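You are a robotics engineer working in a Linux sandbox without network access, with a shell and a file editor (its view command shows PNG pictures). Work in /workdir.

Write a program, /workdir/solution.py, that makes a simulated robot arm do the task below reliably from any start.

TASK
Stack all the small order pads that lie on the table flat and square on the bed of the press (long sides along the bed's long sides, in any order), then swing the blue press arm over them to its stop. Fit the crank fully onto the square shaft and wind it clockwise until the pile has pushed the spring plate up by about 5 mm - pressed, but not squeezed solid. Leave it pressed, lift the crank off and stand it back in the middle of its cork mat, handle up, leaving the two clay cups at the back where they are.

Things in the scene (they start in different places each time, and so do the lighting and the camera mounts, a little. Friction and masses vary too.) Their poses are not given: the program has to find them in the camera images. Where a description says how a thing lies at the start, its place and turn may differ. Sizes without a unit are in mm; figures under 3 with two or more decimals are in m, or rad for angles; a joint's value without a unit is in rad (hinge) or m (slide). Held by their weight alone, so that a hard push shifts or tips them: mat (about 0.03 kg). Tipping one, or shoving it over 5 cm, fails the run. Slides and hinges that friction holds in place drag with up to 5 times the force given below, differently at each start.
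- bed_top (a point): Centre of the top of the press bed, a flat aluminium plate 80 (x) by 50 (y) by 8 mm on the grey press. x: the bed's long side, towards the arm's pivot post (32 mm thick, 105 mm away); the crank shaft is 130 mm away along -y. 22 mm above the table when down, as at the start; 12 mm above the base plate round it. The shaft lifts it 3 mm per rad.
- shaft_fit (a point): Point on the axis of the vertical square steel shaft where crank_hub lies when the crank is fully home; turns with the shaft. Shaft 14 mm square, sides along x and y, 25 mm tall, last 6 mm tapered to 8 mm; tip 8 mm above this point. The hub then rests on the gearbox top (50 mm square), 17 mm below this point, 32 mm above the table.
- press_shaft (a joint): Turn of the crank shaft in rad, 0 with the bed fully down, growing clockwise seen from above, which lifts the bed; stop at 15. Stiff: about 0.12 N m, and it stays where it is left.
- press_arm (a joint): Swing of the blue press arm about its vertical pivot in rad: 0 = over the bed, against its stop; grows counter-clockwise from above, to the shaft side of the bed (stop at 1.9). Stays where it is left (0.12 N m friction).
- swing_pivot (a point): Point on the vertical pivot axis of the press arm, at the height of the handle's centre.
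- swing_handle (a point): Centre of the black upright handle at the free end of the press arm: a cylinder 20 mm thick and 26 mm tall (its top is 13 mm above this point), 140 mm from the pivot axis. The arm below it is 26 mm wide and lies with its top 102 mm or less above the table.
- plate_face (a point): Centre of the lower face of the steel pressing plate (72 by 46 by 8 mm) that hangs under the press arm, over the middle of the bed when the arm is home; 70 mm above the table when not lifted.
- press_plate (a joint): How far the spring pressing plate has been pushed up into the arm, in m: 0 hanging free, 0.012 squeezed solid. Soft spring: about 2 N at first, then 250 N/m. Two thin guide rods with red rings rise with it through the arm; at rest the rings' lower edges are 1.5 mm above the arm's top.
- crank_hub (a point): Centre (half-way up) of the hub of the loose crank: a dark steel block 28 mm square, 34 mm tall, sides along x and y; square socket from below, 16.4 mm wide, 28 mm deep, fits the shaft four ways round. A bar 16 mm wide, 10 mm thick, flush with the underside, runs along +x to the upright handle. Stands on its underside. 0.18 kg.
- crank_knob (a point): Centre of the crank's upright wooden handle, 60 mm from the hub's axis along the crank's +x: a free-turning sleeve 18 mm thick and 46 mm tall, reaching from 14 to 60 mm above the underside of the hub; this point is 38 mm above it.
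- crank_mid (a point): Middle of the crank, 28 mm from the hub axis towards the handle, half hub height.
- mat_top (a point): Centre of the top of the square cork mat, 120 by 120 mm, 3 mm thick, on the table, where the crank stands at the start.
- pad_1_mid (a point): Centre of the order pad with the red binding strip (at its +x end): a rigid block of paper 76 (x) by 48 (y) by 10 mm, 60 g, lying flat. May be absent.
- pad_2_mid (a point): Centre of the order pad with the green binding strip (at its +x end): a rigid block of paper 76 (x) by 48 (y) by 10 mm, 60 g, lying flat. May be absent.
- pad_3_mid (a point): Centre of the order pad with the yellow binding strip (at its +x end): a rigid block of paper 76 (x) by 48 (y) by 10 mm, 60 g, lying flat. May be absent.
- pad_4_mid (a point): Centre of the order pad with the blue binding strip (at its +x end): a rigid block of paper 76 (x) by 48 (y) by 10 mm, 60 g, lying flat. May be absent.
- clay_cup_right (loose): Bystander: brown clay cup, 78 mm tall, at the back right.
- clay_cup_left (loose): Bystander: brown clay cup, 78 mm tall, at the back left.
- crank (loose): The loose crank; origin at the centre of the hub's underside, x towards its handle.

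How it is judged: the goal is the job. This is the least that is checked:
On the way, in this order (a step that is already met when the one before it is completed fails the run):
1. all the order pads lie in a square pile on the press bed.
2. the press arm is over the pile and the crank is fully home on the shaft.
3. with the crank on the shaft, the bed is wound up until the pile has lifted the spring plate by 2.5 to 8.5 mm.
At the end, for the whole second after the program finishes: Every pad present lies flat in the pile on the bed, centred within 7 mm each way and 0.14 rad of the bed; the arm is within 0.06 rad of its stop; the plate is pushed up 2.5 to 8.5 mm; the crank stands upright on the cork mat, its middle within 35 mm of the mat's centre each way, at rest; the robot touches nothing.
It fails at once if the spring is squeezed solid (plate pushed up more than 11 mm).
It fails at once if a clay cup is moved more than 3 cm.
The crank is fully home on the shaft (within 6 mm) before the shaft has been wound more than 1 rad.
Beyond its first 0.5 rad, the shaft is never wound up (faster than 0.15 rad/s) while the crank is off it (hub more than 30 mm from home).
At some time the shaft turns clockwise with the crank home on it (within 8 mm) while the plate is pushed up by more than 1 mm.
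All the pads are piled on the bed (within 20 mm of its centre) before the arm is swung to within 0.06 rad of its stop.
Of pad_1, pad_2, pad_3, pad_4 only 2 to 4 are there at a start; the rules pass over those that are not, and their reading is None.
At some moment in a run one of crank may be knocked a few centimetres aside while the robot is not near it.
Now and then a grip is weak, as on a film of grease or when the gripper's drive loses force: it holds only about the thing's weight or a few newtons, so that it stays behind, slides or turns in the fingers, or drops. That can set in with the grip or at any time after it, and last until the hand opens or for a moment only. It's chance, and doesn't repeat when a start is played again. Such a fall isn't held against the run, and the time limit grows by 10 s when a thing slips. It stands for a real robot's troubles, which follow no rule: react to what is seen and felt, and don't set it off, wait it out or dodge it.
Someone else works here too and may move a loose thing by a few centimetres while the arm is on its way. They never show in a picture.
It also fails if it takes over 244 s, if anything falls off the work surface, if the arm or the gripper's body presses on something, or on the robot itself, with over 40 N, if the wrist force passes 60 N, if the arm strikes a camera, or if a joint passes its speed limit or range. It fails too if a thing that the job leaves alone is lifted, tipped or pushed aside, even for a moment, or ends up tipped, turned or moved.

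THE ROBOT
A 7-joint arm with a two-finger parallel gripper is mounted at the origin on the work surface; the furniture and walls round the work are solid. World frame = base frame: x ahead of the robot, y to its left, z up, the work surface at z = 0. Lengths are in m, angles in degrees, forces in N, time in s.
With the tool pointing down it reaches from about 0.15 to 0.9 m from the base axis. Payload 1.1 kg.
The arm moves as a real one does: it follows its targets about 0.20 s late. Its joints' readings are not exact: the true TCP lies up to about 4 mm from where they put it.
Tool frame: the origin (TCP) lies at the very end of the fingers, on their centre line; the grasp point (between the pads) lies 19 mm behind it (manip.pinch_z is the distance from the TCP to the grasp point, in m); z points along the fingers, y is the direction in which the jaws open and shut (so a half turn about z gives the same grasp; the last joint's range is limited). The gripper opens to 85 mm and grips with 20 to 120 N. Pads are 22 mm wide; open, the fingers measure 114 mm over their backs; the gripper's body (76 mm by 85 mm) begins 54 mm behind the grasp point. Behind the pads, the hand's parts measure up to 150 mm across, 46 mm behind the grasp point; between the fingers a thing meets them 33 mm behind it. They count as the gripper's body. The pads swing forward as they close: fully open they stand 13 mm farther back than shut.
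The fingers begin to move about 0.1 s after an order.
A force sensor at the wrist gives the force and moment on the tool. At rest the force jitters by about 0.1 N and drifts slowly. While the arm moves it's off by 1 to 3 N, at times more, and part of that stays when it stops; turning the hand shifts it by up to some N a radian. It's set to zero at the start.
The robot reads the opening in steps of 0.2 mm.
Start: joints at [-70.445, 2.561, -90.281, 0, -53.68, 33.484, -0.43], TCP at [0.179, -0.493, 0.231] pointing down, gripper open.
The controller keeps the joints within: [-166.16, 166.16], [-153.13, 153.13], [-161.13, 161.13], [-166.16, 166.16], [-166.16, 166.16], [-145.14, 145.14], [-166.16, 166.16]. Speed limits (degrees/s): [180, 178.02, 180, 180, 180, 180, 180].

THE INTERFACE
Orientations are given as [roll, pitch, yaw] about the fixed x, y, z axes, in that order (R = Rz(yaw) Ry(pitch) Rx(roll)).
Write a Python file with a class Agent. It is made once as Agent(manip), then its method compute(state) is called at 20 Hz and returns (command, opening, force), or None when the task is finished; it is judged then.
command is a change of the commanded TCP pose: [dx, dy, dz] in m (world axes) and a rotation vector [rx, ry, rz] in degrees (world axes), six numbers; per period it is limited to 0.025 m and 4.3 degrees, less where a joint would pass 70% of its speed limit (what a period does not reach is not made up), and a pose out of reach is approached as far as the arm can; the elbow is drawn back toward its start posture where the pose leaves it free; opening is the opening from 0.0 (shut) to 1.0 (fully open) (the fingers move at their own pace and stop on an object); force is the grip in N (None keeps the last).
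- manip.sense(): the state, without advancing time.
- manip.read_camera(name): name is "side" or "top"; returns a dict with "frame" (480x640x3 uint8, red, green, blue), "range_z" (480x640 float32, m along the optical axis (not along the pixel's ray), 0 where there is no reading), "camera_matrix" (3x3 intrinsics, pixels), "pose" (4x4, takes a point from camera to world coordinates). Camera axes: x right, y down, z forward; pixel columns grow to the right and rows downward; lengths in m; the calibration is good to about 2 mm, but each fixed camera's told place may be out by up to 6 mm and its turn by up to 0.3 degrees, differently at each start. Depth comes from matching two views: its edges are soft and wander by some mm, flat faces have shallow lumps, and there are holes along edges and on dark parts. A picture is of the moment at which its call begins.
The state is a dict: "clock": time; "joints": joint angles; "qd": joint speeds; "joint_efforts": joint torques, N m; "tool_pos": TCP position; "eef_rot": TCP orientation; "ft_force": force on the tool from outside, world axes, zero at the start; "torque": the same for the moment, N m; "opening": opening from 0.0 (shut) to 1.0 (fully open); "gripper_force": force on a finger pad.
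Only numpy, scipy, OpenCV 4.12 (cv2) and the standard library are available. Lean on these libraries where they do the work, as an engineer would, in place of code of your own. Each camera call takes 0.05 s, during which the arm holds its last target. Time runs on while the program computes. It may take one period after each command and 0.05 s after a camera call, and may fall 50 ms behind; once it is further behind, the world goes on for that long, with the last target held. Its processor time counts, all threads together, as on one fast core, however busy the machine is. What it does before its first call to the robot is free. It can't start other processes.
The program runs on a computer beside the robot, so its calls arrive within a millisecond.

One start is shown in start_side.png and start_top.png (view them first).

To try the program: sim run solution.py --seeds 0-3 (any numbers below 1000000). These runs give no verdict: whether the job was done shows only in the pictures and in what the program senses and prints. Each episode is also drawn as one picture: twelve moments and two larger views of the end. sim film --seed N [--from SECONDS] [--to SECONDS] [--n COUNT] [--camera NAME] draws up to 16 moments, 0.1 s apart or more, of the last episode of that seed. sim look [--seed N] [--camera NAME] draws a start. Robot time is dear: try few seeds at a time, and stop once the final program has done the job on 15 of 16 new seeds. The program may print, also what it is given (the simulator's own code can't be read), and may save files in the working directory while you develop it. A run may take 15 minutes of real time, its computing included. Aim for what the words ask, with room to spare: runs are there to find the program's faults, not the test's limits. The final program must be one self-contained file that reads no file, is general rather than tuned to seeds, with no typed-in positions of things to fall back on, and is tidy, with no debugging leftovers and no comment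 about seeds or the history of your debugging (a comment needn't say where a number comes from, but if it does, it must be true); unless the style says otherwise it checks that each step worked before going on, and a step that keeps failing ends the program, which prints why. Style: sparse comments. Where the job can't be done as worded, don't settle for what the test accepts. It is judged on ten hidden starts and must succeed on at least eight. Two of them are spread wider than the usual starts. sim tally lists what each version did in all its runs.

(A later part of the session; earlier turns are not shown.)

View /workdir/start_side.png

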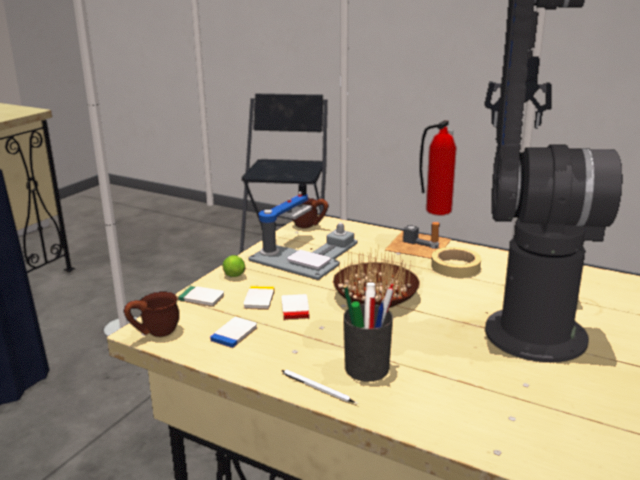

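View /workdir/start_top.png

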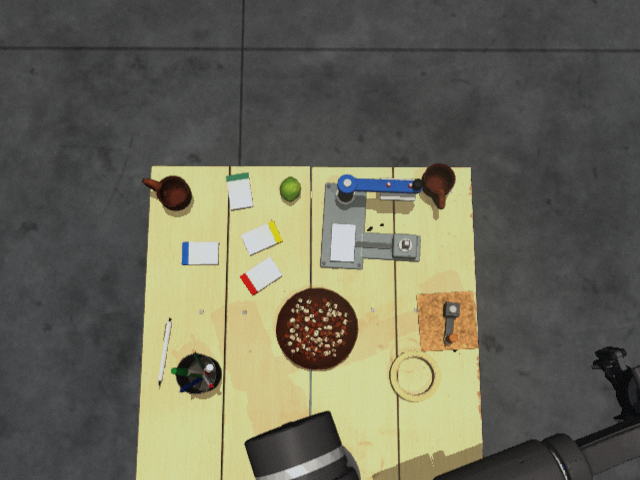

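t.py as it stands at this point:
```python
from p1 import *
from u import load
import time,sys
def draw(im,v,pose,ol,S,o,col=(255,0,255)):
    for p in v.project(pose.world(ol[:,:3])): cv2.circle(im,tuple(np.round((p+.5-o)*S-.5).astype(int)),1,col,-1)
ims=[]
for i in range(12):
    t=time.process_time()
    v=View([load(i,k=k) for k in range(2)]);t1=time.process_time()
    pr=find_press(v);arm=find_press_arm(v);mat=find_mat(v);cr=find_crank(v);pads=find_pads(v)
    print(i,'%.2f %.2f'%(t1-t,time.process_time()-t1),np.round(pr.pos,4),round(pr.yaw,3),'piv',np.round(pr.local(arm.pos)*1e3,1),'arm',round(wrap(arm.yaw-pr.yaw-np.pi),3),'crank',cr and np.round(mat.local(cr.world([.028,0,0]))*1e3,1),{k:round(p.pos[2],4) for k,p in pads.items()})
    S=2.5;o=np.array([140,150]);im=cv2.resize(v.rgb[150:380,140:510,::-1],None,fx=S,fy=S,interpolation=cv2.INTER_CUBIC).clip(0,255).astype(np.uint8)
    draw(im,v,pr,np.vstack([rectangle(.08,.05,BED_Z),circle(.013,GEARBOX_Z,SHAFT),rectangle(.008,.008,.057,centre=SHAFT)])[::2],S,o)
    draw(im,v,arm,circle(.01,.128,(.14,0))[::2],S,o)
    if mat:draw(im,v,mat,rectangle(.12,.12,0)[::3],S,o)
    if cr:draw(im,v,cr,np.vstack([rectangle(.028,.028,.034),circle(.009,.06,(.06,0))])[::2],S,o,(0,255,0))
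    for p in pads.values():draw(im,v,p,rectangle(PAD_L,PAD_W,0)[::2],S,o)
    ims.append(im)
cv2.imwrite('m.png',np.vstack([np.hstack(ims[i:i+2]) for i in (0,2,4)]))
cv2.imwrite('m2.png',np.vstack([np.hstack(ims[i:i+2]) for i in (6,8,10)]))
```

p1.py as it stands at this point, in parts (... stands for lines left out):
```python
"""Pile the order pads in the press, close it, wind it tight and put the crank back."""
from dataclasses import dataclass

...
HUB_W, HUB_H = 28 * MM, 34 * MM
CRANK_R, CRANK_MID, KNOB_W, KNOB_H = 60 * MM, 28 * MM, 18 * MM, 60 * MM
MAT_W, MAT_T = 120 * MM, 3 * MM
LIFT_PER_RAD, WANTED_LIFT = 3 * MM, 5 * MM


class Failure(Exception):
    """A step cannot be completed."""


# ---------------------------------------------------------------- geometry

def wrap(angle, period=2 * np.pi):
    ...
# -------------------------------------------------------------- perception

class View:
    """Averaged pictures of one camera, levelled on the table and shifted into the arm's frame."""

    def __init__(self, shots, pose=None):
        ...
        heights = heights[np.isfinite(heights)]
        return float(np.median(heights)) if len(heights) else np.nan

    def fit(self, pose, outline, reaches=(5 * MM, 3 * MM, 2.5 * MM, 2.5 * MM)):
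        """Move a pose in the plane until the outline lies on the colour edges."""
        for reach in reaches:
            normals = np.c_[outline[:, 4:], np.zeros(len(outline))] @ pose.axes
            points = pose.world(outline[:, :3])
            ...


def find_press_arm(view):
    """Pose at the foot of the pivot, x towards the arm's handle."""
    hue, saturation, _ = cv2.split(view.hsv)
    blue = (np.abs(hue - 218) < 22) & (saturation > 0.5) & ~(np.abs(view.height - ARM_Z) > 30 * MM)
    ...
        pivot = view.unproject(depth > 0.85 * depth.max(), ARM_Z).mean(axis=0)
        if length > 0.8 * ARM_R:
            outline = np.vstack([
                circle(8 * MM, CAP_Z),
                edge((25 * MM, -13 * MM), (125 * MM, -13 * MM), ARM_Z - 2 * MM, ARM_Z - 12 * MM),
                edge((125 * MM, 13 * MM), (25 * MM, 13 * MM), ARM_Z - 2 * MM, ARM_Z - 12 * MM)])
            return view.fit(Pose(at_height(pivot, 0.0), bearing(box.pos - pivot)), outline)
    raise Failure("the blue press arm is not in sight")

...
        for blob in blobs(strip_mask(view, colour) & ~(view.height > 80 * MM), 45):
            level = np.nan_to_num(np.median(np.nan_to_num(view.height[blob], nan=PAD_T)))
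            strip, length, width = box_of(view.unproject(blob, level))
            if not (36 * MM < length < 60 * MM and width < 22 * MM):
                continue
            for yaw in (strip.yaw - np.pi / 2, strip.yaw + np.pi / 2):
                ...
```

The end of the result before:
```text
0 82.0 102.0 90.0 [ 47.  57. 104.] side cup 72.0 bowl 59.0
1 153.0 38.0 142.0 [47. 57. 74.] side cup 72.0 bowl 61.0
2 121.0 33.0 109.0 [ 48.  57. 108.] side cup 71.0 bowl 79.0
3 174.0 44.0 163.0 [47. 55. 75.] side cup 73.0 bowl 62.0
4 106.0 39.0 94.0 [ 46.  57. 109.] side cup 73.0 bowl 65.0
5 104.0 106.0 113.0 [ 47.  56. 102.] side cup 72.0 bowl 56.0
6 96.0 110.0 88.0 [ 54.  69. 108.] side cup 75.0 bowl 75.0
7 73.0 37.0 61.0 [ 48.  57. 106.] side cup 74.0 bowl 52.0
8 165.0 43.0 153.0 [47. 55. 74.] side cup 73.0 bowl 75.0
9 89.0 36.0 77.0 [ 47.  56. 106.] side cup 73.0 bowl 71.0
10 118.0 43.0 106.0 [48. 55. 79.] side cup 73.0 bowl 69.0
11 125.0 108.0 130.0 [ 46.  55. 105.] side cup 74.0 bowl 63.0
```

```bash
cd /workdir; python3 - <<'E'
s=open('p1.py').read()
s=s.replace('''class Failure(Exception):
    """A step cannot be completed."""
''','''class Setback(Exception):
    """One try at a step went wrong; the step can be tried again."""


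class Failure(Exception):
    """The job cannot be completed."""
''')
s=s.replace('''"""Averaged pictures of one camera, levelled on the table and shifted into the arm's frame."""''','''"""Averaged pictures of one camera, with the camera's pose levelled on the table."""''')
s=s.replace('''def fit(self, pose, outline, reaches=(5 * MM, 3 * MM, 2.5 * MM, 2.5 * MM)):
        """Move a pose in the plane until the outline lies on the colour edges."""
''','''def fit(self, pose, outline, reaches=(5 * MM, 3 * MM, 2.5 * MM, 2.5 * MM), image=None):
        """Move a pose in the plane until the outline lies on the colour edges."""
        image = self.rgb if image is None else image
''')
s=s.replace('''            jump = self.sample(self.rgb, line + MM * normals[:, None]) \\
                - self.sample(self.rgb, line - MM * normals[:, None])
            strength = np.linalg.norm(jump, axis=2).astype(float) + 1e-3''','''            jump = self.sample(image, line + MM * normals[:, None]) \\
                - self.sample(image, line - MM * normals[:, None])
            strength = np.linalg.norm(np.atleast_3d(jump), axis=2).astype(float) + 1e-3''')
s=s.replace('''                circle(8 * MM, CAP_Z),
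''','''                circle(8 * MM, CAP_Z), circle(20 * MM, ARM_Z)[6:27],
''')
s=s.replace('''            return view.fit(Pose(at_height(pivot, 0.0), bearing(box.pos - pivot)), outline)''','''            start = Pose(at_height(pivot, 0.0), box.yaw + np.pi * (heading(box.yaw) @ (box.pos - pivot) < 0))
            return view.fit(start, outline, image=np.maximum(view.rgb[..., 2] - view.rgb[..., 0], 0))''')
s=s.replace("if not (36 * MM < length < 60 * MM and width < 22 * MM):","if not (36 * MM < length < 60 * MM and 7 * MM < width < 24 * MM):")
s=s.replace('''LIFT_PER_RAD, WANTED_LIFT = 3 * MM, 5 * MM
''','''LIFT_PER_RAD, WANTED_LIFT = 3 * MM, 5 * MM
BACKLASH = np.arcsin(SOCKET_W / SHAFT_W / np.sqrt(2)) - np.pi / 4

STROKE, FINGER_HALF = 85 * MM, 11 * MM
GIVE = 0.45 * MM  # speed at which the hand yields, m/s per N
PAD_TIP_GAP, HUB_TIP_GAP = 2 * MM, 7 * MM
LOOKOUTS = (np.array([0.21, 0.06, 0.22]), np.array([0.12, -0.32, 0.22]))
''')
s+='''

def find_rings(view, press):
    """Mean height of the red rings on the guide rods of the closed press; only its changes are exact."""
    rods = press.world(grid((-22, 22), (0,), 104))
    redness = (view.rgb[..., 0] - view.rgb[..., 1:].max(axis=2)) / (view.rgb.max(axis=2) + 20)
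    near = np.abs(press.local(view.cloud) - (0.0, 0.0, ARM_Z + 8 * MM)) < (50 * MM, 35 * MM, 18 * MM)
    heights = []
    for blob in blobs((redness > 0.2) & near.all(axis=2), 3)[:2]:
        row, col = ndimage.center_of_mass(np.where(blob, redness - 0.2, 0))
        pixels = view.project(rods)
        nearest = int(np.argmin(np.abs(pixels[:, 0] - col)))
        rows_per_m = (view.project(rods[nearest] + 10 * MM * UP) - pixels[nearest])[1] / (10 * MM)
        heights.append((col, (row - pixels[nearest, 1]) / rows_per_m))
    return sorted(heights)


def has_moved(before, now, centre, radius, floor):
    """Whether the camera now looks past much of what stood above the floor round the centre."""
    with np.errstate(invalid="ignore"):
        thing = (np.linalg.norm(before.cloud[..., :2] - centre[:2], axis=2) < radius) \\
            & (before.height > floor + 6 * MM)
        gone = now.height[thing] < before.height[thing] - 6 * MM
    return gone.sum() > max(0.1 * thing.sum(), 15)


class Surroundings:
    """What stands on the table, as last seen from above, and how close the hand comes to it."""

    def __init__(self):
        self.cloud = None
        self.points = None

    def update(self, view):
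        cloud = view.cloud.copy()
        cloud[..., 2] = cv2.medianBlur(np.nan_to_num(view.height), 3)
        robot = cv2.dilate((view.height > 0.2).astype(np.uint8), np.ones((21, 21), np.uint8)) > 0
        cloud[robot] = np.nan if self.cloud is None else self.cloud[robot]
        self.cloud = cloud
        points = cloud[(cloud[..., 2] > 6 * MM) & (np.hypot(cloud[..., 0], cloud[..., 1]) > 0.15)]
        # Depth rounds off rims and thin parts, so tall things are taken to be taller.
        points[:, 2] += np.clip(0.6 * (points[:, 2] - 30 * MM), 0.0, 18 * MM)
        self.points = points

    def near(self, centre, radius=0.16):
        return self.points[np.linalg.norm(self.points[:, :2] - centre[:2], axis=1) < radius]

    def travel_height(self, start, end, load_radius, load_drop):
        """TCP height at which the hand and its load pass safely from start to end."""
        way = (end - start)[:2]
        offsets = self.points[:, :2] - start[:2]
        share = np.clip(offsets @ way / max(way @ way, 1e-9), 0.0, 1.0)
        distance = np.linalg.norm(offsets - share[:, None] * way, axis=1)
        tops = self.points[:, 2]
        return 15 * MM + max(tops[distance < load_radius + 15 * MM].max(initial=0.0) + load_drop,
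                             tops[distance < 95 * MM].max(initial=0.0) - 35 * MM)


def tip_setback(width):
    """How far the fingertips stand behind the TCP at an opening."""
    return 56.9 * MM - np.sqrt((57.1 * MM) ** 2 - (width / 2 - 4.9 * MM) ** 2)


def clearance(points, hand, width):
    """Least level distance from the points to the hand, opened to width and come down from above."""
    x, y, z = hand.local(points).T
    half = width / 2
    parts = ((-3 * MM, FINGER_HALF, half + 15 * MM), (36 * MM, 19 * MM, half + 33 * MM),
             (60 * MM, 19 * MM, min(half + 50 * MM, 75 * MM)), (70 * MM, 19 * MM, 73 * MM),
             (68 * MM, 38 * MM, 43 * MM))
    least = 0.1
    for bottom, half_x, half_y in parts:
        outside = np.maximum(np.c_[np.abs(x) - half_x, np.abs(y) - half_y][z > bottom], -3 * MM)
        gaps = np.linalg.norm(np.maximum(outside, 0), axis=1) + np.minimum(outside.max(axis=1), 0)
        least = gaps.min(initial=least)
    return least


def wrist_yaw(yaw, start, end=None, turn=0.0):
    """Of the two yaws that give one grasp, that which keeps the wrist nearest mid-range over a turn."""
    end = start if end is None else end
    middle = (bearing(start) + bearing(end) - turn) / 2
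    return middle + wrap(yaw - middle, np.pi)


@dataclass
class Grasp:
    hand: Pose
    width: float
    opening: float
    room: float


def plan_pad_grasp(pad, others, surroundings):
    """The grasp with most room, by preference across the middle of the pad's width."""
    points = surroundings.near(pad.pos)
    for known in (pad, *others):
        x, y, z = np.abs(known.local(points)).T
        points = points[(x > PAD_L / 2 + 7 * MM) | (y > PAD_W / 2 + 7 * MM) | (z > 2 * PAD_T)]
    beside = [p for p in others if p.pos[2] > pad.pos[2] - PAD_T / 2]
    points = np.vstack([points] + [p.world(rectangle(PAD_L, PAD_W, 0.0)[:, :3]) for p in beside])
    options = [(dx, 0.0, 0.0, PAD_W, opening, 0.15 * abs(dx) + 0.2 * (64 * MM - opening))
               for dx in np.arange(-18, 19, 6) * MM for opening in (64 * MM, 57 * MM)]
    options += [(0.0, dy, np.pi / 2, PAD_L, STROKE, 4 * MM + 0.15 * abs(dy)) for dy in (-8 * MM, 0.0, 8 * MM)]
    grasps = []
    for dx, dy, turn, width, opening, cost in options:
        hand = Pose(pad.world((dx, dy, PAD_TIP_GAP - PAD_T - tip_setback(width))), pad.yaw + turn)
        grasps.append(Grasp(hand, width, opening, min(clearance(points, hand, opening), 10 * MM) - cost))
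    return max(grasps, key=lambda g: g.room)
'''
open('p1.py','w').write(s)
E
cat > p2.py <<'E'


# ------------------------------------------------------------------ motion

class Hand:
    """Motions of the downward-pointing gripper in the top camera's frame, as generators of commands."""

    def __init__(self, state):
        self.state = state
        self.offset = np.zeros(3)  # the arm's reading of a point minus the camera's
        self.pos = self.tcp
        self.yaw = float(np.radians(state["eef_rot"][2]))
        self.opening, self.grip = STROKE, 20.0
        self.held = None
        self.bias = np.zeros(3)

    @property
    def tcp(self):
        return np.asarray(self.state["tool_pos"]) - self.offset

    @property
    def width(self):
        return self.state["opening"] * STROKE

    @property
    def force(self):
        return np.asarray(self.state["ft_force"]) - self.bias

    def shift_frame(self, error):
        self.offset = self.offset + error
        self.pos = self.pos - error

    def step(self, pos, yaw=None):
        yaw = self.yaw if yaw is None else yaw
        command = np.r_[pos - self.pos, 0.0, 0.0, np.degrees(yaw - self.yaw)]
        self.pos, self.yaw = np.array(pos), yaw
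        yield command, self.opening / STROKE, self.grip
        if self.held is not None and abs(self.width - self.held) > 5 * MM:
            self.held = None
            raise Setback("the grip slipped")

    def wait(self, seconds):
        for _ in range(round(seconds / DT)):
            yield from self.step(self.pos)

    def tare(self):
        readings = []
        for _ in range(3):
            yield from self.step(self.pos)
            readings.append(self.state["ft_force"])
        self.bias = np.mean(readings, axis=0)

    def move(self, pos, yaw=None, speed=0.35):
        start, turn = Pose(self.pos, self.yaw), 0.0 if yaw is None else yaw - self.yaw
        way = pos - start.pos
        distance = np.linalg.norm(way)
        cruise = max(distance / speed, abs(turn) / 1.3)
        ramp = min(0.4, max(np.sqrt(distance / 1.0), np.sqrt(abs(turn) / 4.0), DT))
        count = int(np.ceil((max(cruise, ramp) + ramp) / DT))
        rates = np.minimum(np.minimum(np.arange(count) + 0.5, np.arange(count, 0, -1) - 0.5), ramp / DT)
        resting = self.force
        for share in np.cumsum(rates) / rates.sum():
            yield from self.step(start.pos + share * way, start.yaw + share * turn)
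            if np.linalg.norm(self.force) > np.linalg.norm(resting) + 15:
                yield from self.step(self.tcp + (self.tcp - self.pos) * 0.2)
                raise Setback("the hand bumped into something")

    def settle(self):
        """Wait for the arm to arrive, and make up any part of the way that the controller dropped."""
        for _ in range(30):
            if np.linalg.norm(self.tcp - self.pos) < 1.3 * MM and np.abs(self.state["qd"]).max() < 2:
                break
            yield from self.step(self.pos)
        goal = Pose(self.pos, self.yaw)
        yaw_error = wrap(np.radians(self.state["eef_rot"][2]) - self.yaw)
        if np.linalg.norm(self.tcp - goal.pos) > 3 * MM or abs(yaw_error) > 0.02:
            if np.linalg.norm(self.force) > 8:
                raise Setback("the hand is held up")
            self.pos, self.yaw = self.tcp, self.yaw + yaw_error
            yield from self.move(goal.pos, goal.yaw, speed=0.1)
            yield from self.wait(0.4)

    def creep(self, goal, speed, limit=4.0):
        """Move slowly to the goal; return where the hand touched something, or None."""
        direction = (goal - self.pos) / max(np.linalg.norm(goal - self.pos), 1e-9)
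        count = int(np.ceil(np.linalg.norm(goal - self.pos) / (speed * DT)))
        path = np.linspace(self.pos, goal, count + 1)[1:]
        for pos in (*path, *[goal] * 6):
            yield from self.step(pos)
            if -self.force @ direction > limit:
                touch = self.tcp
                yield from self.step(self.pos + direction * ((touch - self.pos) @ direction - 0.5 * MM))
                return touch
        return None

    def give(self, slack=1.0):
        """One period's way along the force from outside."""
        force = self.force
        return np.clip(GIVE * (force - np.clip(force, -slack, slack)), -0.012, 0.012) * DT

    def relax(self, seconds):
        for _ in range(round(seconds / DT)):
            yield from self.step(self.pos + self.give())

    def close(self, width, grip, what):
        self.opening, self.grip = 0.0, grip
        yield from self.wait(0.2)
        for _ in range(25):
            previous = self.width
            yield from self.step(self.pos + self.give(3.0))
            if abs(self.width - previous) < 0.3 * MM:
                break
        yield from self.relax(0.15)
        if abs(self.width - width) > 3.5 * MM:
            raise Setback(f"the fingers closed to {self.width / MM:.0f} mm on the {what}")
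        self.held = width

    def open(self, width):
        self.held, self.opening = None, width
        for _ in range(25):
            yield from self.step(self.pos)
            if abs(self.width - width) < 1.5 * MM:
                break


# -------------------------------------------------------------------- task

class Agent:
    def __init__(self, manip):
        self.manip = manip
        self.hand = None
        self.job = self.run()
        self.surroundings = Surroundings()
        self.top = self.side = self.press = self.mat = None
        self.homes = {}
        self.pile = []
        self.crank_yaw = self.unwound_yaw = self.rings = None

    def compute(self, state):
        self.hand = self.hand or Hand(state)
        self.hand.state = state
        try:
            return next(self.job, None)
        except (Failure, Setback) as reason:
            print(f"Stopped at {state['clock']:.0f} s: {reason}")
            return None

    def run(self):
        self.photograph()
        self.press = find_press(self.top)
        self.mat = find_mat(self.top)
        self.homes = find_pads(self.top)
        if not self.homes or self.mat is None:
            raise Failure("the pads or the cork mat are not in sight")
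        yield from self.repeat("feel for the bed", self.calibrate, 2)
        yield from self.repeat("pile the pads", self.pile_pads, 12)
        yield from self.repeat("close the press", self.close_press, 5)
        yield from self.repeat("fit the crank", self.fit_crank, 6)
        yield from self.repeat("wind the press", self.wind_press, 7)
        yield from self.repeat("put the crank back", self.return_crank, 7)
        print(f"Done at {self.hand.state['clock']:.0f} s with {len(self.pile)} pads pressed")

    def repeat(self, name, step, tries):
        """Run a step until it finds its aim met. A step returns True only on such a finding."""
        reason = "its aim is still not met"
        for _ in range(tries):
            try:
                if (yield from step()):
                    return
            except Setback as setback:
                reason = setback
                print(f"{self.hand.state['clock']:.0f} s, {name}: {setback}")
                yield from self.back_off()
        raise Failure(f"could not {name}: {reason}")

    def back_off(self):
        """Set down whatever is held, let go and rise."""
        hand = self.hand
        loaded, hand.held = hand.held is not None, None
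        yield from hand.relax(0.3)
        if loaded:
            yield from hand.creep(at_height(hand.pos, -10 * MM), 0.02)
        if hand.opening < hand.width - MM:
            yield from hand.open(min(hand.width + 14 * MM, STROKE))
        yield from hand.move(hand.pos + 30 * MM * UP, speed=0.06)

    def capture(self, name, count, earlier):
        return View([self.manip.read_camera(name) for _ in range(count)], earlier and earlier.pose)

    def photograph(self):
        self.top = self.capture("top", 3, self.top)
        self.side = self.capture("side", 2, self.side)
        self.surroundings.update(self.top)

    def look(self, lookout=0):
        """Draw the arm back out of the cameras' way and take new pictures."""
        hand, spot = self.hand, LOOKOUTS[lookout]
        if span(hand.pos, spot) > MM:
            yield from hand.move(at_height(hand.pos, max(hand.pos[2], 0.18)))
            yield from hand.move(spot, np.clip(hand.yaw, bearing(spot) - 2, bearing(spot) + 2))
            yield from hand.wait(0.3)
        self.photograph()

    def travel(self, goal, yaw, load_radius=55 * MM, load_drop=0.0, speed=0.35):
        """Go up, across and down to the goal."""
        hand = self.hand
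        z = max(self.surroundings.travel_height(hand.pos, goal, load_radius, load_drop), goal[2])
        if z > hand.pos[2]:
            yield from hand.move(at_height(hand.pos, z), speed=speed)
        yield from hand.move(at_height(goal, z), yaw, speed)
        if z > goal[2]:
            yield from hand.move(goal, speed=speed)
        yield from hand.settle()

    def reach(self, target, opening, top, floor, what):
        """Bring the open fingers down round a thing, unless it has moved since it was seen."""
        hand = self.hand
        hand.opening = opening
        yield from self.travel(at_height(target.pos, top + 12 * MM), target.yaw)
        if floor is not None and has_moved(self.side, self.capture("side", 1, self.side),
                                           target.pos, 60 * MM, floor):
            raise Setback(f"the {what} has been moved")
        yield from hand.tare()
        if (yield from hand.creep(target.pos, 0.022)) is not None:
            raise Setback(f"a finger met something beside the {what}")

    def calibrate(self):
        """Touch the top, an end and a side of the bed to bring camera and arm into one frame."""
        hand, press = self.hand, self.press
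        hand.opening = 0.0
        yaw = wrist_yaw(press.yaw, press.pos)
        yield from self.travel(at_height(press.pos, BED_Z + 12 * MM), yaw)
        yield from hand.tare()
        touch = yield from hand.creep(at_height(press.pos, BED_Z - 10 * MM), 0.012)
        if touch is None:
            raise Setback("the top of the bed was not felt")
        hand.shift_frame((touch[2] - BED_Z) * UP)
        for turn, half in ((np.pi, 40 * MM), (np.pi / 2, 25 * MM)):
            outward = heading(press.yaw + turn)
            expected = at_height(press.pos + (half + FINGER_HALF) * outward, BED_Z - 7 * MM)
            yield from hand.move(at_height(hand.pos, BED_Z + 12 * MM))
            yield from hand.move(at_height(expected + 15 * MM * outward, hand.pos[2]), yaw + np.pi - turn)
            yield from hand.settle()
            yield from hand.tare()
            if (yield from hand.creep(at_height(hand.pos, expected[2]), 0.022)) is not None:
                yield from hand.move(hand.pos + 3 * MM * UP)
                raise Setback("the fingers came down on the bed instead of beside it")
            touch = yield from hand.creep(expected - 15 * MM * outward, 0.014, limit=2.5)
            if touch is None:
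                raise Setback("the edge of the bed was not felt")
            hand.shift_frame(((touch - expected) @ outward) * outward)
            yield from hand.move(hand.pos + 3 * MM * outward)
        return True

    # Pads

    def lies_square(self, pad, level):
        x, y, z = self.press.local(pad.pos)
        return (max(abs(x), abs(y)) < 3.8 * MM and abs(wrap(pad.yaw - self.press.yaw, np.pi)) < 0.07
                and abs(z - BED_Z - (level + 1) * PAD_T) < 5 * MM)

    def survey_pads(self):
        """Bring the record of the pile up to date; return the pads in sight."""
        for lookout in range(len(LOOKOUTS)):
            yield from self.look(lookout)
            pads = find_pads(self.top)
            self.homes = {**pads, **self.homes}
            for level, colour in enumerate(self.pile):
                if colour in pads and not self.lies_square(pads[colour], level):
                    del self.pile[level:]
                    break
            self.pile += [colour for colour, pad in pads.items()
                          if colour not in self.pile and self.lies_square(pad, len(self.pile))]
            missing = set(self.homes) - set(self.pile)
            if not missing or missing & set(pads):
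                return pads
        raise Setback(f"the {missing.pop()} pad is not in sight")

    def pile_pads(self):
        pads = yield from self.survey_pads()
        loose = [colour for colour in pads if colour not in self.pile]
        if not loose:
            return True
        grasps = {colour: plan_pad_grasp(pads[colour], [p for c, p in pads.items() if c != colour],
                                         self.surroundings) for colour in loose}
        astray = [colour for colour in loose if span(pads[colour].pos, self.press.pos) < 85 * MM]
        colour = max(astray or loose, key=lambda c: (round(pads[c].pos[2] / PAD_T), grasps[c].room))
        place = Pose(at_height(self.press.pos, BED_Z + (len(self.pile) + 1) * PAD_T), self.press.yaw)
        if len(astray) > 1:
            place = self.homes[colour]
        yield from self.move_pad(pads[colour], grasps[colour], place, f"{colour} pad")

    def move_pad(self, pad, grasp, place, what):
        hand = self.hand
        options = []
        for flip in (0.0, np.pi, -np.pi):
            turn = wrap(place.yaw - pad.yaw, np.pi) + flip
            yaw = wrist_yaw(grasp.hand.yaw, pad.pos, place.pos, turn)
            strain = max(abs(yaw - bearing(pad.pos)), abs(yaw + turn - bearing(place.pos)))
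            options.append((abs(turn) + 10 * (strain > 2.6), turn, yaw))
        _, turn, yaw = min(options)
        yield from self.reach(Pose(grasp.hand.pos, yaw), grasp.opening, pad.pos[2], pad.pos[2] - PAD_T, what)
        yield from hand.close(grasp.width, 35.0, what)
        goal = Pose(place.pos, pad.yaw + turn).world(pad.local(grasp.hand.pos))
        yield from hand.move(hand.pos + 15 * MM * UP, speed=0.1)
        yield from self.travel(goal + 9 * MM * UP, yaw + turn, load_radius=60 * MM, speed=0.25)
        yield from hand.tare()
        if (yield from hand.creep(goal - 6 * MM * UP, 0.011, limit=3.0)) is None:
            raise Setback(f"the {what} did not come to rest where it should")
        yield from hand.wait(0.1)
        yield from hand.open(min(grasp.width + 14 * MM, STROKE))
        yield from hand.move(hand.pos + 20 * MM * UP, speed=0.1)

    # Press arm

    def close_press(self):
        hand, press = self.hand, self.press
        yield from self.look()
        angle = wrap(find_press_arm(self.top).yaw - press.yaw - np.pi)
        if abs(angle) < 0.03:
            self.rings = find_rings(self.side, press)
            return True
        pivot = press.world((*PIVOT, ARM_Z + 5 * MM))
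        home = press.yaw + np.pi
        handle = pivot + ARM_R * heading(home + angle)
        yaw = wrist_yaw(home + angle, handle, press.pos, -angle)
        yield from self.reach(Pose(handle, yaw), 45 * MM, HANDLE_TOP_Z - 4 * MM, None, "arm's handle")
        yield from hand.close(HANDLE_W, 25.0, "arm's handle")
        radius, yaw, rate, drag = span(hand.pos, pivot), yaw - angle, 0.0, []
        while angle > -0.1:
            outward, onward = heading(home + angle), heading(home + angle - np.pi / 2)
            load = -hand.force @ onward
            if angle > 0.08:
                drag.append(load)
            if load > (20 if angle > 0.08 else np.median(drag or [5.0]) + 6):
                break
            rate = min(rate + 0.05, np.clip(2.5 * (angle - 0.06), 0.07, 0.55))
            angle -= rate * DT
            radius += hand.give() @ outward
            yield from hand.step(pivot + radius * heading(home + angle), yaw + angle)
        yield from hand.step(hand.tcp)
        yield from hand.wait(0.2)
        yield from hand.open(45 * MM)
        yield from hand.move(hand.pos + 30 * MM * UP, speed=0.1)

    # Crank

    @property
    def shaft(self):
        return self.press.world((*SHAFT, GEARBOX_Z))

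    def is_home(self, crank):
        return span(crank.pos, self.shaft) < 6 * MM and abs(crank.pos[2] - GEARBOX_Z) < 5 * MM

    def survey_crank(self):
        for lookout in range(len(LOOKOUTS)):
            yield from self.look(lookout)
            self.mat = find_mat(self.top) or self.mat
            crank = find_crank(self.top)
            if crank is not None:
                return crank
        raise Setback("the crank is not in sight, or not upright")

    def grip_hub(self, crank, goal, turn):
        hand = self.hand
        yaw = wrist_yaw(crank.yaw, crank.pos, goal, turn)
        target = Pose(crank.pos + HUB_TIP_GAP * UP, yaw)
        floor = None if self.is_home(crank) else crank.pos[2] + 10 * MM
        yield from self.reach(target, 50 * MM, crank.pos[2] + HUB_H, floor, "crank")
        yield from hand.close(HUB_W, 70.0, "crank")

    def stand_on_mat(self, crank_yaw):
        """Carry the held crank to the middle of the mat and let go of it there."""
        hand = self.hand
        goal = self.mat.pos - CRANK_MID * heading(crank_yaw) + HUB_TIP_GAP * UP
        yield from hand.move(at_height(goal, hand.pos[2]), speed=0.2)
        yield from hand.move(at_height(goal, min(hand.pos[2], goal[2] + 28 * MM)), speed=0.1)
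        yield from hand.settle()
        yield from hand.tare()
        if (yield from hand.creep(goal - 8 * MM * UP, 0.02)) is None:
            raise Setback("the crank did not come to rest on the mat")
        yield from hand.wait(0.1)
        yield from hand.open(50 * MM)
        yield from hand.move(hand.pos + 40 * MM * UP, speed=0.1)

    def fit_crank(self):
        hand, shaft = self.hand, self.shaft
        crank = yield from self.survey_crank()
        if self.is_home(crank):
            self.crank_yaw = crank.yaw
            self.unwound_yaw = crank.yaw - wrap(crank.yaw - self.press.yaw, np.pi / 2)
            return True
        turn = wrap(self.press.yaw - crank.yaw, np.pi / 2)
        yield from self.grip_hub(crank, shaft, turn)
        above = at_height(shaft, SHAFT_TIP_Z + HUB_TIP_GAP + 12 * MM)
        yield from hand.move(at_height(hand.pos, above[2]), speed=0.15)
        yield from hand.move(above, hand.yaw + turn, speed=0.2)
        yield from hand.settle()
        yield from hand.tare()
        if not (yield from self.lower_onto_shaft()):
            print(f"{hand.state['clock']:.0f} s: the crank does not go onto the shaft; taking a new grip")
            yield from self.lift_off_shaft()
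            yield from self.stand_on_mat(crank.yaw + turn)
            return False
        yield from hand.open(50 * MM)
        yield from hand.move(hand.pos + 40 * MM * UP, speed=0.1)

    def slide_on_shaft(self, speed, limit, goal_z):
        """Move up or down, yielding sideways, until the goal height or until stuck."""
        hand, sign, stuck = self.hand, np.sign(speed), 0
        while sign * (goal_z - hand.tcp[2]) > 0:
            load = -sign * hand.force[2]
            stuck = stuck + 1 if load > 0.7 * limit else 0
            if stuck > 12:
                return False
            rise = speed if load < 2.5 else sign * min(GIVE * (limit - load), abs(speed))
            yield from hand.step(hand.pos + at_height(hand.give(0.6), rise * DT))
        return True

    def lower_onto_shaft(self):
        hand = self.hand
        centre, seated = hand.pos, GEARBOX_Z + HUB_TIP_GAP
        axis = heading(hand.yaw)
        for dx, dy in ((0, 0), (5, 0), (-5, 0), (0, 5), (0, -5)):
            spot = Pose(centre, hand.yaw).world((dx * MM, dy * MM, 0.0))
            yield from hand.move(at_height(spot, hand.pos[2]))
            yield from self.slide_on_shaft(-0.014, 12.0, seated - 6 * MM)
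            depth = SHAFT_TIP_Z + HUB_TIP_GAP - hand.tcp[2]
            yield from hand.step(at_height(hand.pos, hand.tcp[2]))
            if hand.tcp[2] < seated + 2.5 * MM:
                return True
            if abs(depth) > 2.5 * MM:
                break
            yield from hand.move(hand.pos + 4 * MM * UP)
        return False

    def lift_off_shaft(self):
        hand = self.hand
        clear = SHAFT_TIP_Z + HUB_TIP_GAP + 4 * MM
        for twist in (0.0, 0.06, -0.12):
            yield from hand.move(hand.pos, hand.yaw + twist)
            if (yield from self.slide_on_shaft(0.025, 20.0, clear)):
                return
        raise Setback("the crank sticks on the shaft")

    def wind_press(self):
        crank = yield from self.survey_crank()
        if not self.is_home(crank):
            raise Failure("the crank has left the shaft")
        self.crank_yaw += wrap(crank.yaw - self.crank_yaw)
        gap = PLATE_Z - BED_Z - len(self.pile) * PAD_T
        remaining = (gap + WANTED_LIFT) / LIFT_PER_RAD - (self.unwound_yaw - self.crank_yaw)
        print("DBG rings", self.rings, find_rings(self.side, self.press), remaining)
        if abs(remaining) < 0.35:
            return True
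        yield from self.turn_crank(remaining)

    def plan_knob_grip(self):
        """Height and yaw of the hand that leave most room all round the crank's circle."""
        shaft = self.shaft
        points = self.surroundings.near(shaft, 0.2)
        points = points[(points[:, 2] > 55 * MM) & (np.linalg.norm((points - shaft)[:, :2], axis=1) > 50 * MM)]
        knob = shaft + CRANK_R * heading(self.crank_yaw)
        points = points[np.linalg.norm((points - knob)[:, :2], axis=1) > 20 * MM][::3]
        ring = [shaft + CRANK_R * heading(a) for a in np.arange(0, 2 * np.pi, np.pi / 12)]
        deep = GEARBOX_Z + KNOB_H - 24 * MM
        room, yaw = max((min(clearance(points, Pose(at_height(p, deep), yaw), KNOB_W) for p in ring), yaw)
                        for yaw in self.press.yaw + np.arange(4) * np.pi / 4)
        return (deep if room > 7 * MM else deep + 12 * MM), wrist_yaw(yaw, shaft)

    def turn_crank(self, amount):
        """Turn the shaft clockwise by the amount and leave the crank in the middle of its play."""
        hand, shaft = self.hand, self.shaft
        z, yaw = self.plan_knob_grip()
        knob = at_height(shaft + CRANK_R * heading(self.crank_yaw), z)
        yield from self.reach(Pose(knob, yaw), 40 * MM, GEARBOX_Z + KNOB_H - 4 * MM, None, "crank's handle")
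        yield from hand.close(KNOB_W, 60.0, "crank's handle")
        angle = self.crank_yaw
        centre = hand.pos - CRANK_R * heading(angle)
        end = self.crank_yaw - amount
        for goal in (end - np.sign(amount) * BACKLASH, end):
            rate, sign = 0.0, np.sign(goal - angle)
            while sign * (goal - self.crank_yaw) > 0.015:
                outward, onward = heading(angle), heading(angle + sign * np.pi / 2)
                if -hand.force @ onward > 30 or sign * (angle - goal) > 0.3:
                    raise Setback("the crank does not turn")
                rate = min(rate + 0.08, np.clip(2.5 * sign * (goal - angle), 0.12, 0.85))
                angle += sign * rate * DT
                give = hand.give(1.5)
                outward = heading(self.crank_yaw)
                centre = centre + (give @ outward) * outward + give[2] * UP
                yield from hand.step(centre + CRANK_R * heading(angle))
                self.crank_yaw += wrap(bearing(hand.tcp - centre) - self.crank_yaw)
        yield from hand.relax(0.2)
        yield from hand.open(40 * MM)
        yield from hand.move(hand.pos + 30 * MM * UP, speed=0.1)

    def return_crank(self):
        hand = self.hand
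        crank = yield from self.survey_crank()
        x, y, z = self.mat.local(crank.world((CRANK_MID, 0.0, 0.0)))
        if max(abs(x), abs(y)) < 12 * MM and abs(z) < 5 * MM:
            return True
        yield from self.grip_hub(crank, self.mat.pos, 0.0)
        if span(crank.pos, self.shaft) < 10 * MM:
            yield from hand.relax(0.4)
            yield from self.lift_off_shaft()
        on_mat = max(abs(x), abs(y)) < MAT_W / 2
        yield from hand.move(at_height(hand.pos, hand.pos[2] + 12 * MM if on_mat else SHAFT_TIP_Z + 20 * MM), speed=0.1)
        yield from self.stand_on_mat(crank.yaw)
E
cat > dbg.py <<'E'


import pickle as _pk, os as _os, sys as _sys
_A=Agent
class Agent(_A):
    def __init__(s,m):
        super().__init__(m); s.log=[]; s.shots=[]; s.last=None
    def capture(s,name,count,earlier):
        sh=[s.manip.read_camera(name) for _ in range(count)]
        s.shots.append((s.hand.state['clock'],name,sh))
        return View(sh,earlier and earlier.pose)
    def compute(s,st):
        try: r=super().compute(st)
        except Exception:
            import traceback; traceback.print_exc(file=_sys.stdout); r=None
        g=s.job;names=[]
        while g is not None and g.gi_frame is not None: names.append(g.gi_code.co_name);g=g.gi_yieldfrom
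        h=s.hand
        s.log.append(dict(t=st['clock'],where='/'.join(names[2:-1]),pos=h.pos.copy(),tcp=h.tcp,yaw=h.yaw,f=h.force,raw=st['ft_force'],tq=st['torque'],w=h.width,gf=st['gripper_force'],q=st['joints']))
        if r is None or st['clock']>243:
            key='%.0f_%.0f'%tuple(s.press.pos[:2]*1e4)
            print('key',key,'offset',np.round(h.offset*1e3,1))
            _pk.dump((s.log,s.shots),open(f'/workdir/logs/{key}.pk','wb'),protocol=5)
            return None
        return r
    def lies_square(s,pad,level):
        l=s.press.local(pad.pos)
        if np.abs(l[:2]).max()<.06: print('  pad',level,np.round(l*1e3,1),round(wrap(pad.yaw-s.press.yaw,np.pi),3))
        return super().lies_square(pad,level)
    def move_pad(s,pad,g,place,what):
        print('%.0f'%s.hand.state['clock'],what,'grasp',np.round(pad.local(g.hand.pos)*1e3),g.width,g.opening,'room %.1f'%(g.room*1e3))
        return (yield from super().move_pad(pad,g,place,what))
    def survey_crank(s):
        c=yield from super().survey_crank()
        print('%.0f'%s.hand.state['clock'],'crank rel shaft',np.round((c.pos-s.shaft)*1e3,1),'rel mat',np.round(s.mat.local(c.world((CRANK_MID,0,0)))*1e3,1),'yaw %.2f'%c.yaw,'arm %.3f'%wrap(find_press_arm(s.top).yaw-s.press.yaw-np.pi))
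        return c
E
mkdir -p logs; cat > go.sh <<'E'
cd /workdir; [ -f p2.py ] && cat p1.py p2.py > solution.py; cat solution.py dbg.py > dev.py; sim run dev.py --seeds $1
E
python3 t.py | cut -c1-110; bash go.sh 0
```

```text
0 0.12 0.37 [ 0.4786 -0.0553  0.    ] 6.163 piv [104.2  -0.2   0. ] arm 1.421 crank [ 1.8 25.4  0. ] {'yellow'
1 0.16 0.32 [ 4.584e-01 -3.000e-04  0.000e+00] 0.107 piv [104.7  -0.    0. ] arm 1.639 crank [-10.4  -1.7   0.
2 2.41 0.24 [ 0.4853 -0.0682  0.    ] 6.182 piv [104.3  -0.5   0. ] arm 1.745 crank [  2.3 -13.8   0. ] {'red'
3 0.49 0.19 [ 0.4243 -0.021   0.    ] 0.02 piv [104.4  -0.3   0. ] arm 1.655 crank [-0.6 21.   0. ] {'red': np
4 1.21 0.26 [ 0.4882 -0.0666  0.    ] 6.176 piv [104.6  -0.3   0. ] arm 1.624 crank [ 4.  -5.2  0. ] {'red': n
5 0.15 0.29 [ 0.4837 -0.0203  0.    ] 6.23 piv [104.3  -0.2   0. ] arm 1.585 crank [-3.1 -1.9  0. ] {'red': np
6 0.72 0.26 [ 0.4945 -0.0644  0.    ] 6.258 piv [104.2  -0.4   0. ] arm 1.535 crank [-21.5  -1.3   0. ] {'red'
7 0.69 0.29 [ 0.5103 -0.0574  0.    ] 6.22 piv [104.5  -0.3   0. ] arm 1.361 crank [6.4 6.9 0. ] {'red': np.fl
8 0.25 0.28 [ 0.4552 -0.0078  0.    ] 0.065 piv [104.5  -0.2   0. ] arm 1.508 crank [16.3  6.1  0. ] {'red': n
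9 0.22 0.35 [ 0.5145 -0.0671  0.    ] 0.067 piv [105.1  -0.4   0. ] arm 1.57 crank [ -7.3 -11.7   0. ] {'red':
10 0.19 0.29 [ 0.4827 -0.0509  0.    ] 6.195 piv [1.048e+02 1.000e-01 0.000e+00] arm 1.753 crank [-3.2 16.3  0
11 0.23 0.32 [ 0.495  -0.0324  0.    ] 6.169 piv [104.7  -0.2   0. ] arm 1.763 crank [-2.5 -2.5  0. ] {'red': 
seed 0: stopped at 126.21 s: the program stopped with an error, or used up its computing time (126.21 s, 0.86 s of it while the program computed)
  peaks (forces smoothed over 0.04 s; joint_speed as a share of its limit): {'wrist_N': 23.26, 'joint_speed': 0.39}; upsets: ['crank knocked at 42.0 s']
  printed:
    Traceback (most recent call last):
      File "/workdir/dev.py", line 958, in compute
        _pk.dump((s.log,s.shots),open(f'/workdir/logs/{key}.pk','wb'),protocol=5)
        ~~~~~~~~^^^^^^^^^^^^^^^^^^^^^^^^^^^^^^^^^^^^^^^^^^^^^^^^^^^^^^^^^^^^^^^^^
    OSError: [Errno 27] File too large
    17 green pad grasp [  0.   0. -11.] 0.048 0.064 room 10.0
    22 s, pile the pads: the grip slipped
    25 green pad grasp [  0.   0. -11.] 0.048 0.064 room 10.0
      pad 0 [-0.1 -0.4 32. ] -0.008
    37 blue pad grasp [  0.   0. -11.] 0.048 0.064 room 10.0
      pad 1 [ 0.2 -0.5 42. ] 0.002
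    50 yellow pad grasp [  0.   0. -18.] 0.076 0.085 room 6.0
      pad 2 [ 0.1  0.6 52. ] -0.003
    76 crank rel shaft [ -91.4 -106.   -29. ] rel mat [  9.7 -11.2   0. ] yaw 2.43 arm -0.000
    91 crank rel shaft [-2.  -1.1  0. ] rel mat [100.6  71.5  29. ] yaw 3.00 arm -0.000
    91 crank rel shaft [-2.  -1.1  0. ] rel mat [  71.6 -100.6   29. ] yaw 3.00 arm -0.000
    DBG rings [(np.float64(299.5467313132695), np.float64(-0.0015830343158579503)), (np.float64(316.1599751500773), np.float64(-0.0020316083904563485))] [(np.float64(299.5503647525805), np.float64(-0.0016364564494398296)), (np.float64(316.1439710386038), np.float64(-0.0019480724404275919))] 7.641861452198468
    111 crank rel shaft [-0.4 -0.5  0. ] rel mat [  93.5 -130.4   29. ] yaw 1.63 arm -0.000
    DBG rings [(np.float64(299.5467313132695), np.float64(-0.0015830343158579503)), (np.float64(316.1599751500773), np.float64(-0.0020316083904563485))] [(np.float64(299.0098649086315), np.float64(0.0027025017852574315)), (np.float64(315.97100685005546), np.float64(0.0027286011835792475))] -0.008366119335002864
    111 crank rel shaft [-0.4 -0.5  0. ] rel mat [130.4  93.5  29. ] yaw 1.63 arm -0.000
    126 crank rel shaft [-121.7 -105.9  -29. ] rel mat [ 0.4 -0.3  0. ] yaw 1.61 arm -0.000
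    Done at 126 s with 3 pads pressed
    key 4786_-553 offset [-3.8 -0.8  2.7]
seed 0 drawn, picture: /workdir/pics/film_14_0.png
1 run
```

View /workdir/pics/film_14_0.png

```bash
cd /workdir; wc -l solution.py; ls -la logs; df -h . | tail -1; rm logs/*; python3 - <<'E'
s=open('dbg.py').read()
s=s.replace("""            _pk.dump((s.log,s.shots),open(f'/workdir/logs/{key}.pk','wb'),protocol=5)
""","""            _pk.dump(s.log,open(f'/workdir/logs/{key}.pk','wb'),protocol=5)
            for t,n,sh in s.shots: _pk.dump(sh[:2],open(f'/workdir/logs/{key}_{t:05.1f}_{n}.sh','wb'),protocol=5)
""")
open('dbg.py','w').write(s)
E
cat > lg.py <<'E'
import pickle,sys,numpy as np
np.set_printoptions(precision=1,suppress=True,linewidth=220,floatmode='fixed')
L=pickle.load(open(f'logs/{sys.argv[1]}.pk','rb'));a,b=float(sys.argv[2]),float(sys.argv[3]);k=int(sys.argv[4]) if len(sys.argv)>4 else 2
for r in [r for r in L if a<=r['t']<=b][::k]:
    print('%.2f'%r['t'],r['where'][-38:],r['tcp']*1e3,(r['pos']-r['tcp'])*1e3,'y%.2f'%r['yaw'],'F',r['f'],'T',np.round(r['tq']*1e3).astype(int),'w%.1f g%.0f'%(r['w']*1e3,r['gf']))
E
bash go.sh 1-3
```

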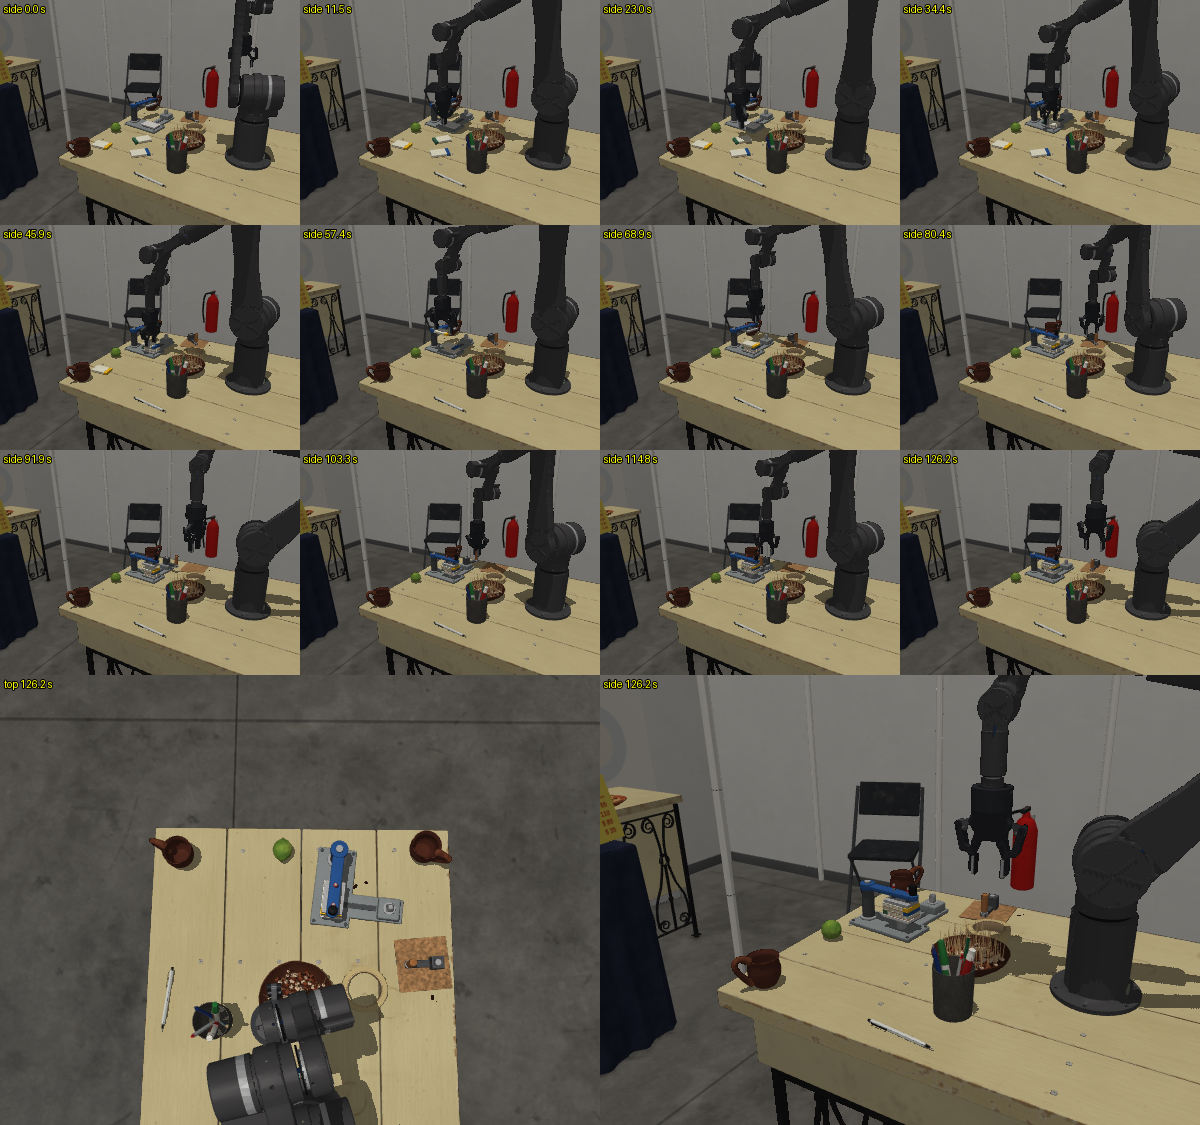

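```text
935 solution.py
total 65544
drwxr-xr-x 2 agent agent     4096 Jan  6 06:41 .
drwxr-xr-x 5 agent agent     4096 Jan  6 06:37 ..
-rw-r--r-- 1 agent agent 67108864 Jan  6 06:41 4786_-553.pk
/dev/vda        252G  2.4G   79G   3% /
seed 1: ran (142.3 s, 0.7 s of it while the program computed)
  peaks (forces smoothed over 0.04 s; joint_speed as a share of its limit): {'wrist_N': 24.22, 'joint_speed': 0.56}; upsets: ['crank knocked at 34.6 s']
  printed:
    17 red pad grasp [  0.   0. -11.] 0.048 0.064 room 10.0
      pad 0 [ 1.  -0.3 32. ] 0.004
    30 blue pad grasp [  0.   0. -18.] 0.076 0.085 room 6.0
      pad 1 [ 0.1 -0.2 42. ] 0.005
    58 crank rel shaft [-110.6 -168.6  -29. ] rel mat [19.9 39.7  0. ] yaw 2.87 arm 0.001
    74 crank rel shaft [ 0.2 -1.   0. ] rel mat [ -84.2 -121.1   29. ] yaw 3.25 arm 0.001
    74 crank rel shaft [ 0.2 -1.   0. ] rel mat [ -84.3 -121.1   29. ] yaw 3.25 arm 0.001
    DBG rings [(np.float64(289.008796565606), np.float64(0.004732904951537349)), (np.float64(309.45172016834164), np.float64(0.005227686073196118))] [(np.float64(288.99555772434474), np.float64(0.004771833664981951)), (np.float64(309.15212858863237), np.float64(0.005557529003796405))] 11.000434637259783
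    98 crank rel shaft [-1.5  0.6  0. ] rel mat [-114.   -98.9   29. ] yaw 4.81 arm 0.001
    DBG rings [(np.float64(289.008796565606), np.float64(0.004732904951537349)), (np.float64(309.45172016834164), np.float64(0.005227686073196118))] [(np.float64(288.38530190273343), np.float64(0.009496009560843104)), (np.float64(309.35644406615273), np.float64(0.009754692639398153))] -0.003489014684801006
    98 crank rel shaft [-1.5  0.6  0. ] rel mat [-114.   -98.9   29. ] yaw 4.81 arm 0.001
    107 s, put the crank back: the hand bumped into something
    113 s, put the crank back: the crank is not in sight, or not upright
    118 s, put the crank back: the crank is not in sight, or not upright
    123 s, put the crank back: the crank is not in sight, or not upright
    129 s, put the crank back: the crank is not in sight, or not upright
    134 s, put the crank back: the crank is not in sight, or not upright
    140 s, put the crank back: the crank is not in sight, or not upright
    Stopped at 141 s: could not put the crank back: the crank is not in sight, or not upright
    key 4584_-3 offset [ 3.1 -8.2  2.7]
seed 2: ran (130.23 s, 0.58 s of it while the program computed)
  peaks (forces smoothed over 0.04 s; joint_speed as a share of its limit): {'wrist_N': 33.21, 'joint_speed': 0.56}; upsets: ['pad_1 was moved 19 mm at 18.7 s', 'crank knocked at 41.0 s']
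  printed:
    16 red pad grasp [  0.   0. -11.] 0.048 0.064 room 10.0
    21 s, pile the pads: the red pad has been moved
    24 red pad grasp [  0.   0. -11.] 0.048 0.064 room 10.0
      pad 0 [-0.4 -0.2 32. ] 0.008
    37 yellow pad grasp [  0.   0. -11.] 0.048 0.064 room 10.0
      pad 1 [ 0.2 -0.2 42. ] 0.001
    51 green pad grasp [  0.   0. -11.] 0.048 0.064 room 10.0
      pad 2 [ 1.2 -0.7 52. ] 0.007
    78 crank rel shaft [-81.6 -90.1 -29. ] rel mat [-31.8   1.4   0. ] yaw 2.53 arm -0.005
    93 crank rel shaft [-1.  -1.4  0. ] rel mat [-93.3 -87.   29. ] yaw 3.00 arm -0.005
    93 crank rel shaft [-0.9 -1.4  0. ] rel mat [-93.4 -87.   29. ] yaw 3.00 arm -0.005
    DBG rings [(np.float64(313.77921605643843), np.float64(0.0013282964484674484)), (np.float64(330.3285300469845), np.float64(0.0012620349156457654))] [(np.float64(313.78598631912917), np.float64(0.0013129532314500696)), (np.float64(330.37316934305187), np.float64(0.001258351295936481))] 7.63006901974458
    113 crank rel shaft [-0.7 -0.8  0. ] rel mat [-114.1 -116.4   29. ] yaw 1.63 arm -0.005
    DBG rings [(np.float64(313.77921605643843), np.float64(0.0013282964484674484)), (np.float64(330.3285300469845), np.float64(0.0012620349156457654))] [(np.float64(313.3522499007534), np.float64(0.005528232131782311)), (np.float64(330.12440426651864), np.float64(0.006282721889818671))] -0.02330223124990205
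    113 crank rel shaft [-0.7 -0.8  0. ] rel mat [-114.2 -116.4   29. ] yaw 1.63 arm -0.004
    129 crank rel shaft [-134.1  -95.4  -29. ] rel mat [-0.1  0.4  0. ] yaw 1.62 arm -0.005
    Done at 129 s with 3 pads pressed
    key 4853_-682 offset [-5.8 -2.3  2.8]
seed 3: ran (113.19 s, 0.59 s of it while the program computed)
  peaks (forces smoothed over 0.04 s; joint_speed as a share of its limit): {'wrist_N': 41.63, 'joint_speed': 0.55}; upsets: ['pad_1 was moved 25 mm at 2.3 s', 'crank knocked at 33.8 s']
  printed:
    16 red pad grasp [  0.   0. -11.] 0.048 0.064 room 10.0
      pad 0 [ 0.2 -0.3 32. ] 0.014
    29 yellow pad grasp [  0.   0. -11.] 0.048 0.064 room 10.0
    39 s, pile the pads: the yellow pad did not come to rest where it should
      pad 1 [ 0.2 -0.4 42. ] 0.003
    57 crank rel shaft [-117.1 -138.6  -29. ] rel mat [-27.4  33.7   0. ] yaw 3.49 arm -0.001
    72 crank rel shaft [-0.7 -0.7  0. ] rel mat [133.4 -61.2  29. ] yaw 3.15 arm -0.001
    72 crank rel shaft [-0.8 -0.7  0. ] rel mat [133.4 -61.1  29. ] yaw 3.14 arm -0.002
    DBG rings [(np.float64(321.6889254502868), np.float64(-0.0003361442187733926)), (np.float64(340.85354862205554), np.float64(-0.000593865466511365))] [(np.float64(321.68430906797107), np.float64(-0.00042334676204252604)), (np.float64(340.84775570122514), np.float64(-0.0006110583945337754))] 10.982705147310455
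    96 crank rel shaft [-0.9  0.3  0. ] rel mat [110.3 -92.3  29. ] yaw 4.72 arm -0.002
    DBG rings [(np.float64(321.6889254502868), np.float64(-0.0003361442187733926)), (np.float64(340.85354862205554), np.float64(-0.000593865466511365))] [(np.float64(321.3282518013245), np.float64(0.004564912295475612)), (np.float64(341.19555176519543), np.float64(0.003557003232892591))] -0.010230104106373261
    96 crank rel shaft [-0.9  0.4  0. ] rel mat [110.4 -92.3  29. ] yaw 4.72 arm -0.001
    111 crank rel shaft [-106.   -97.3  -29. ] rel mat [-0.1 -0.7  0. ] yaw 4.72 arm -0.002
    Done at 111 s with 2 pads pressed
    key 4243_-210 offset [-0.7  4.1  2.6]
seed 1 drawn, picture: /workdir/pics/film_17_1.png
seed 2 drawn, picture: /workdir/pics/film_17_2.png
seed 3 drawn, picture: /workdir/pics/film_17_3.png
3 run
```

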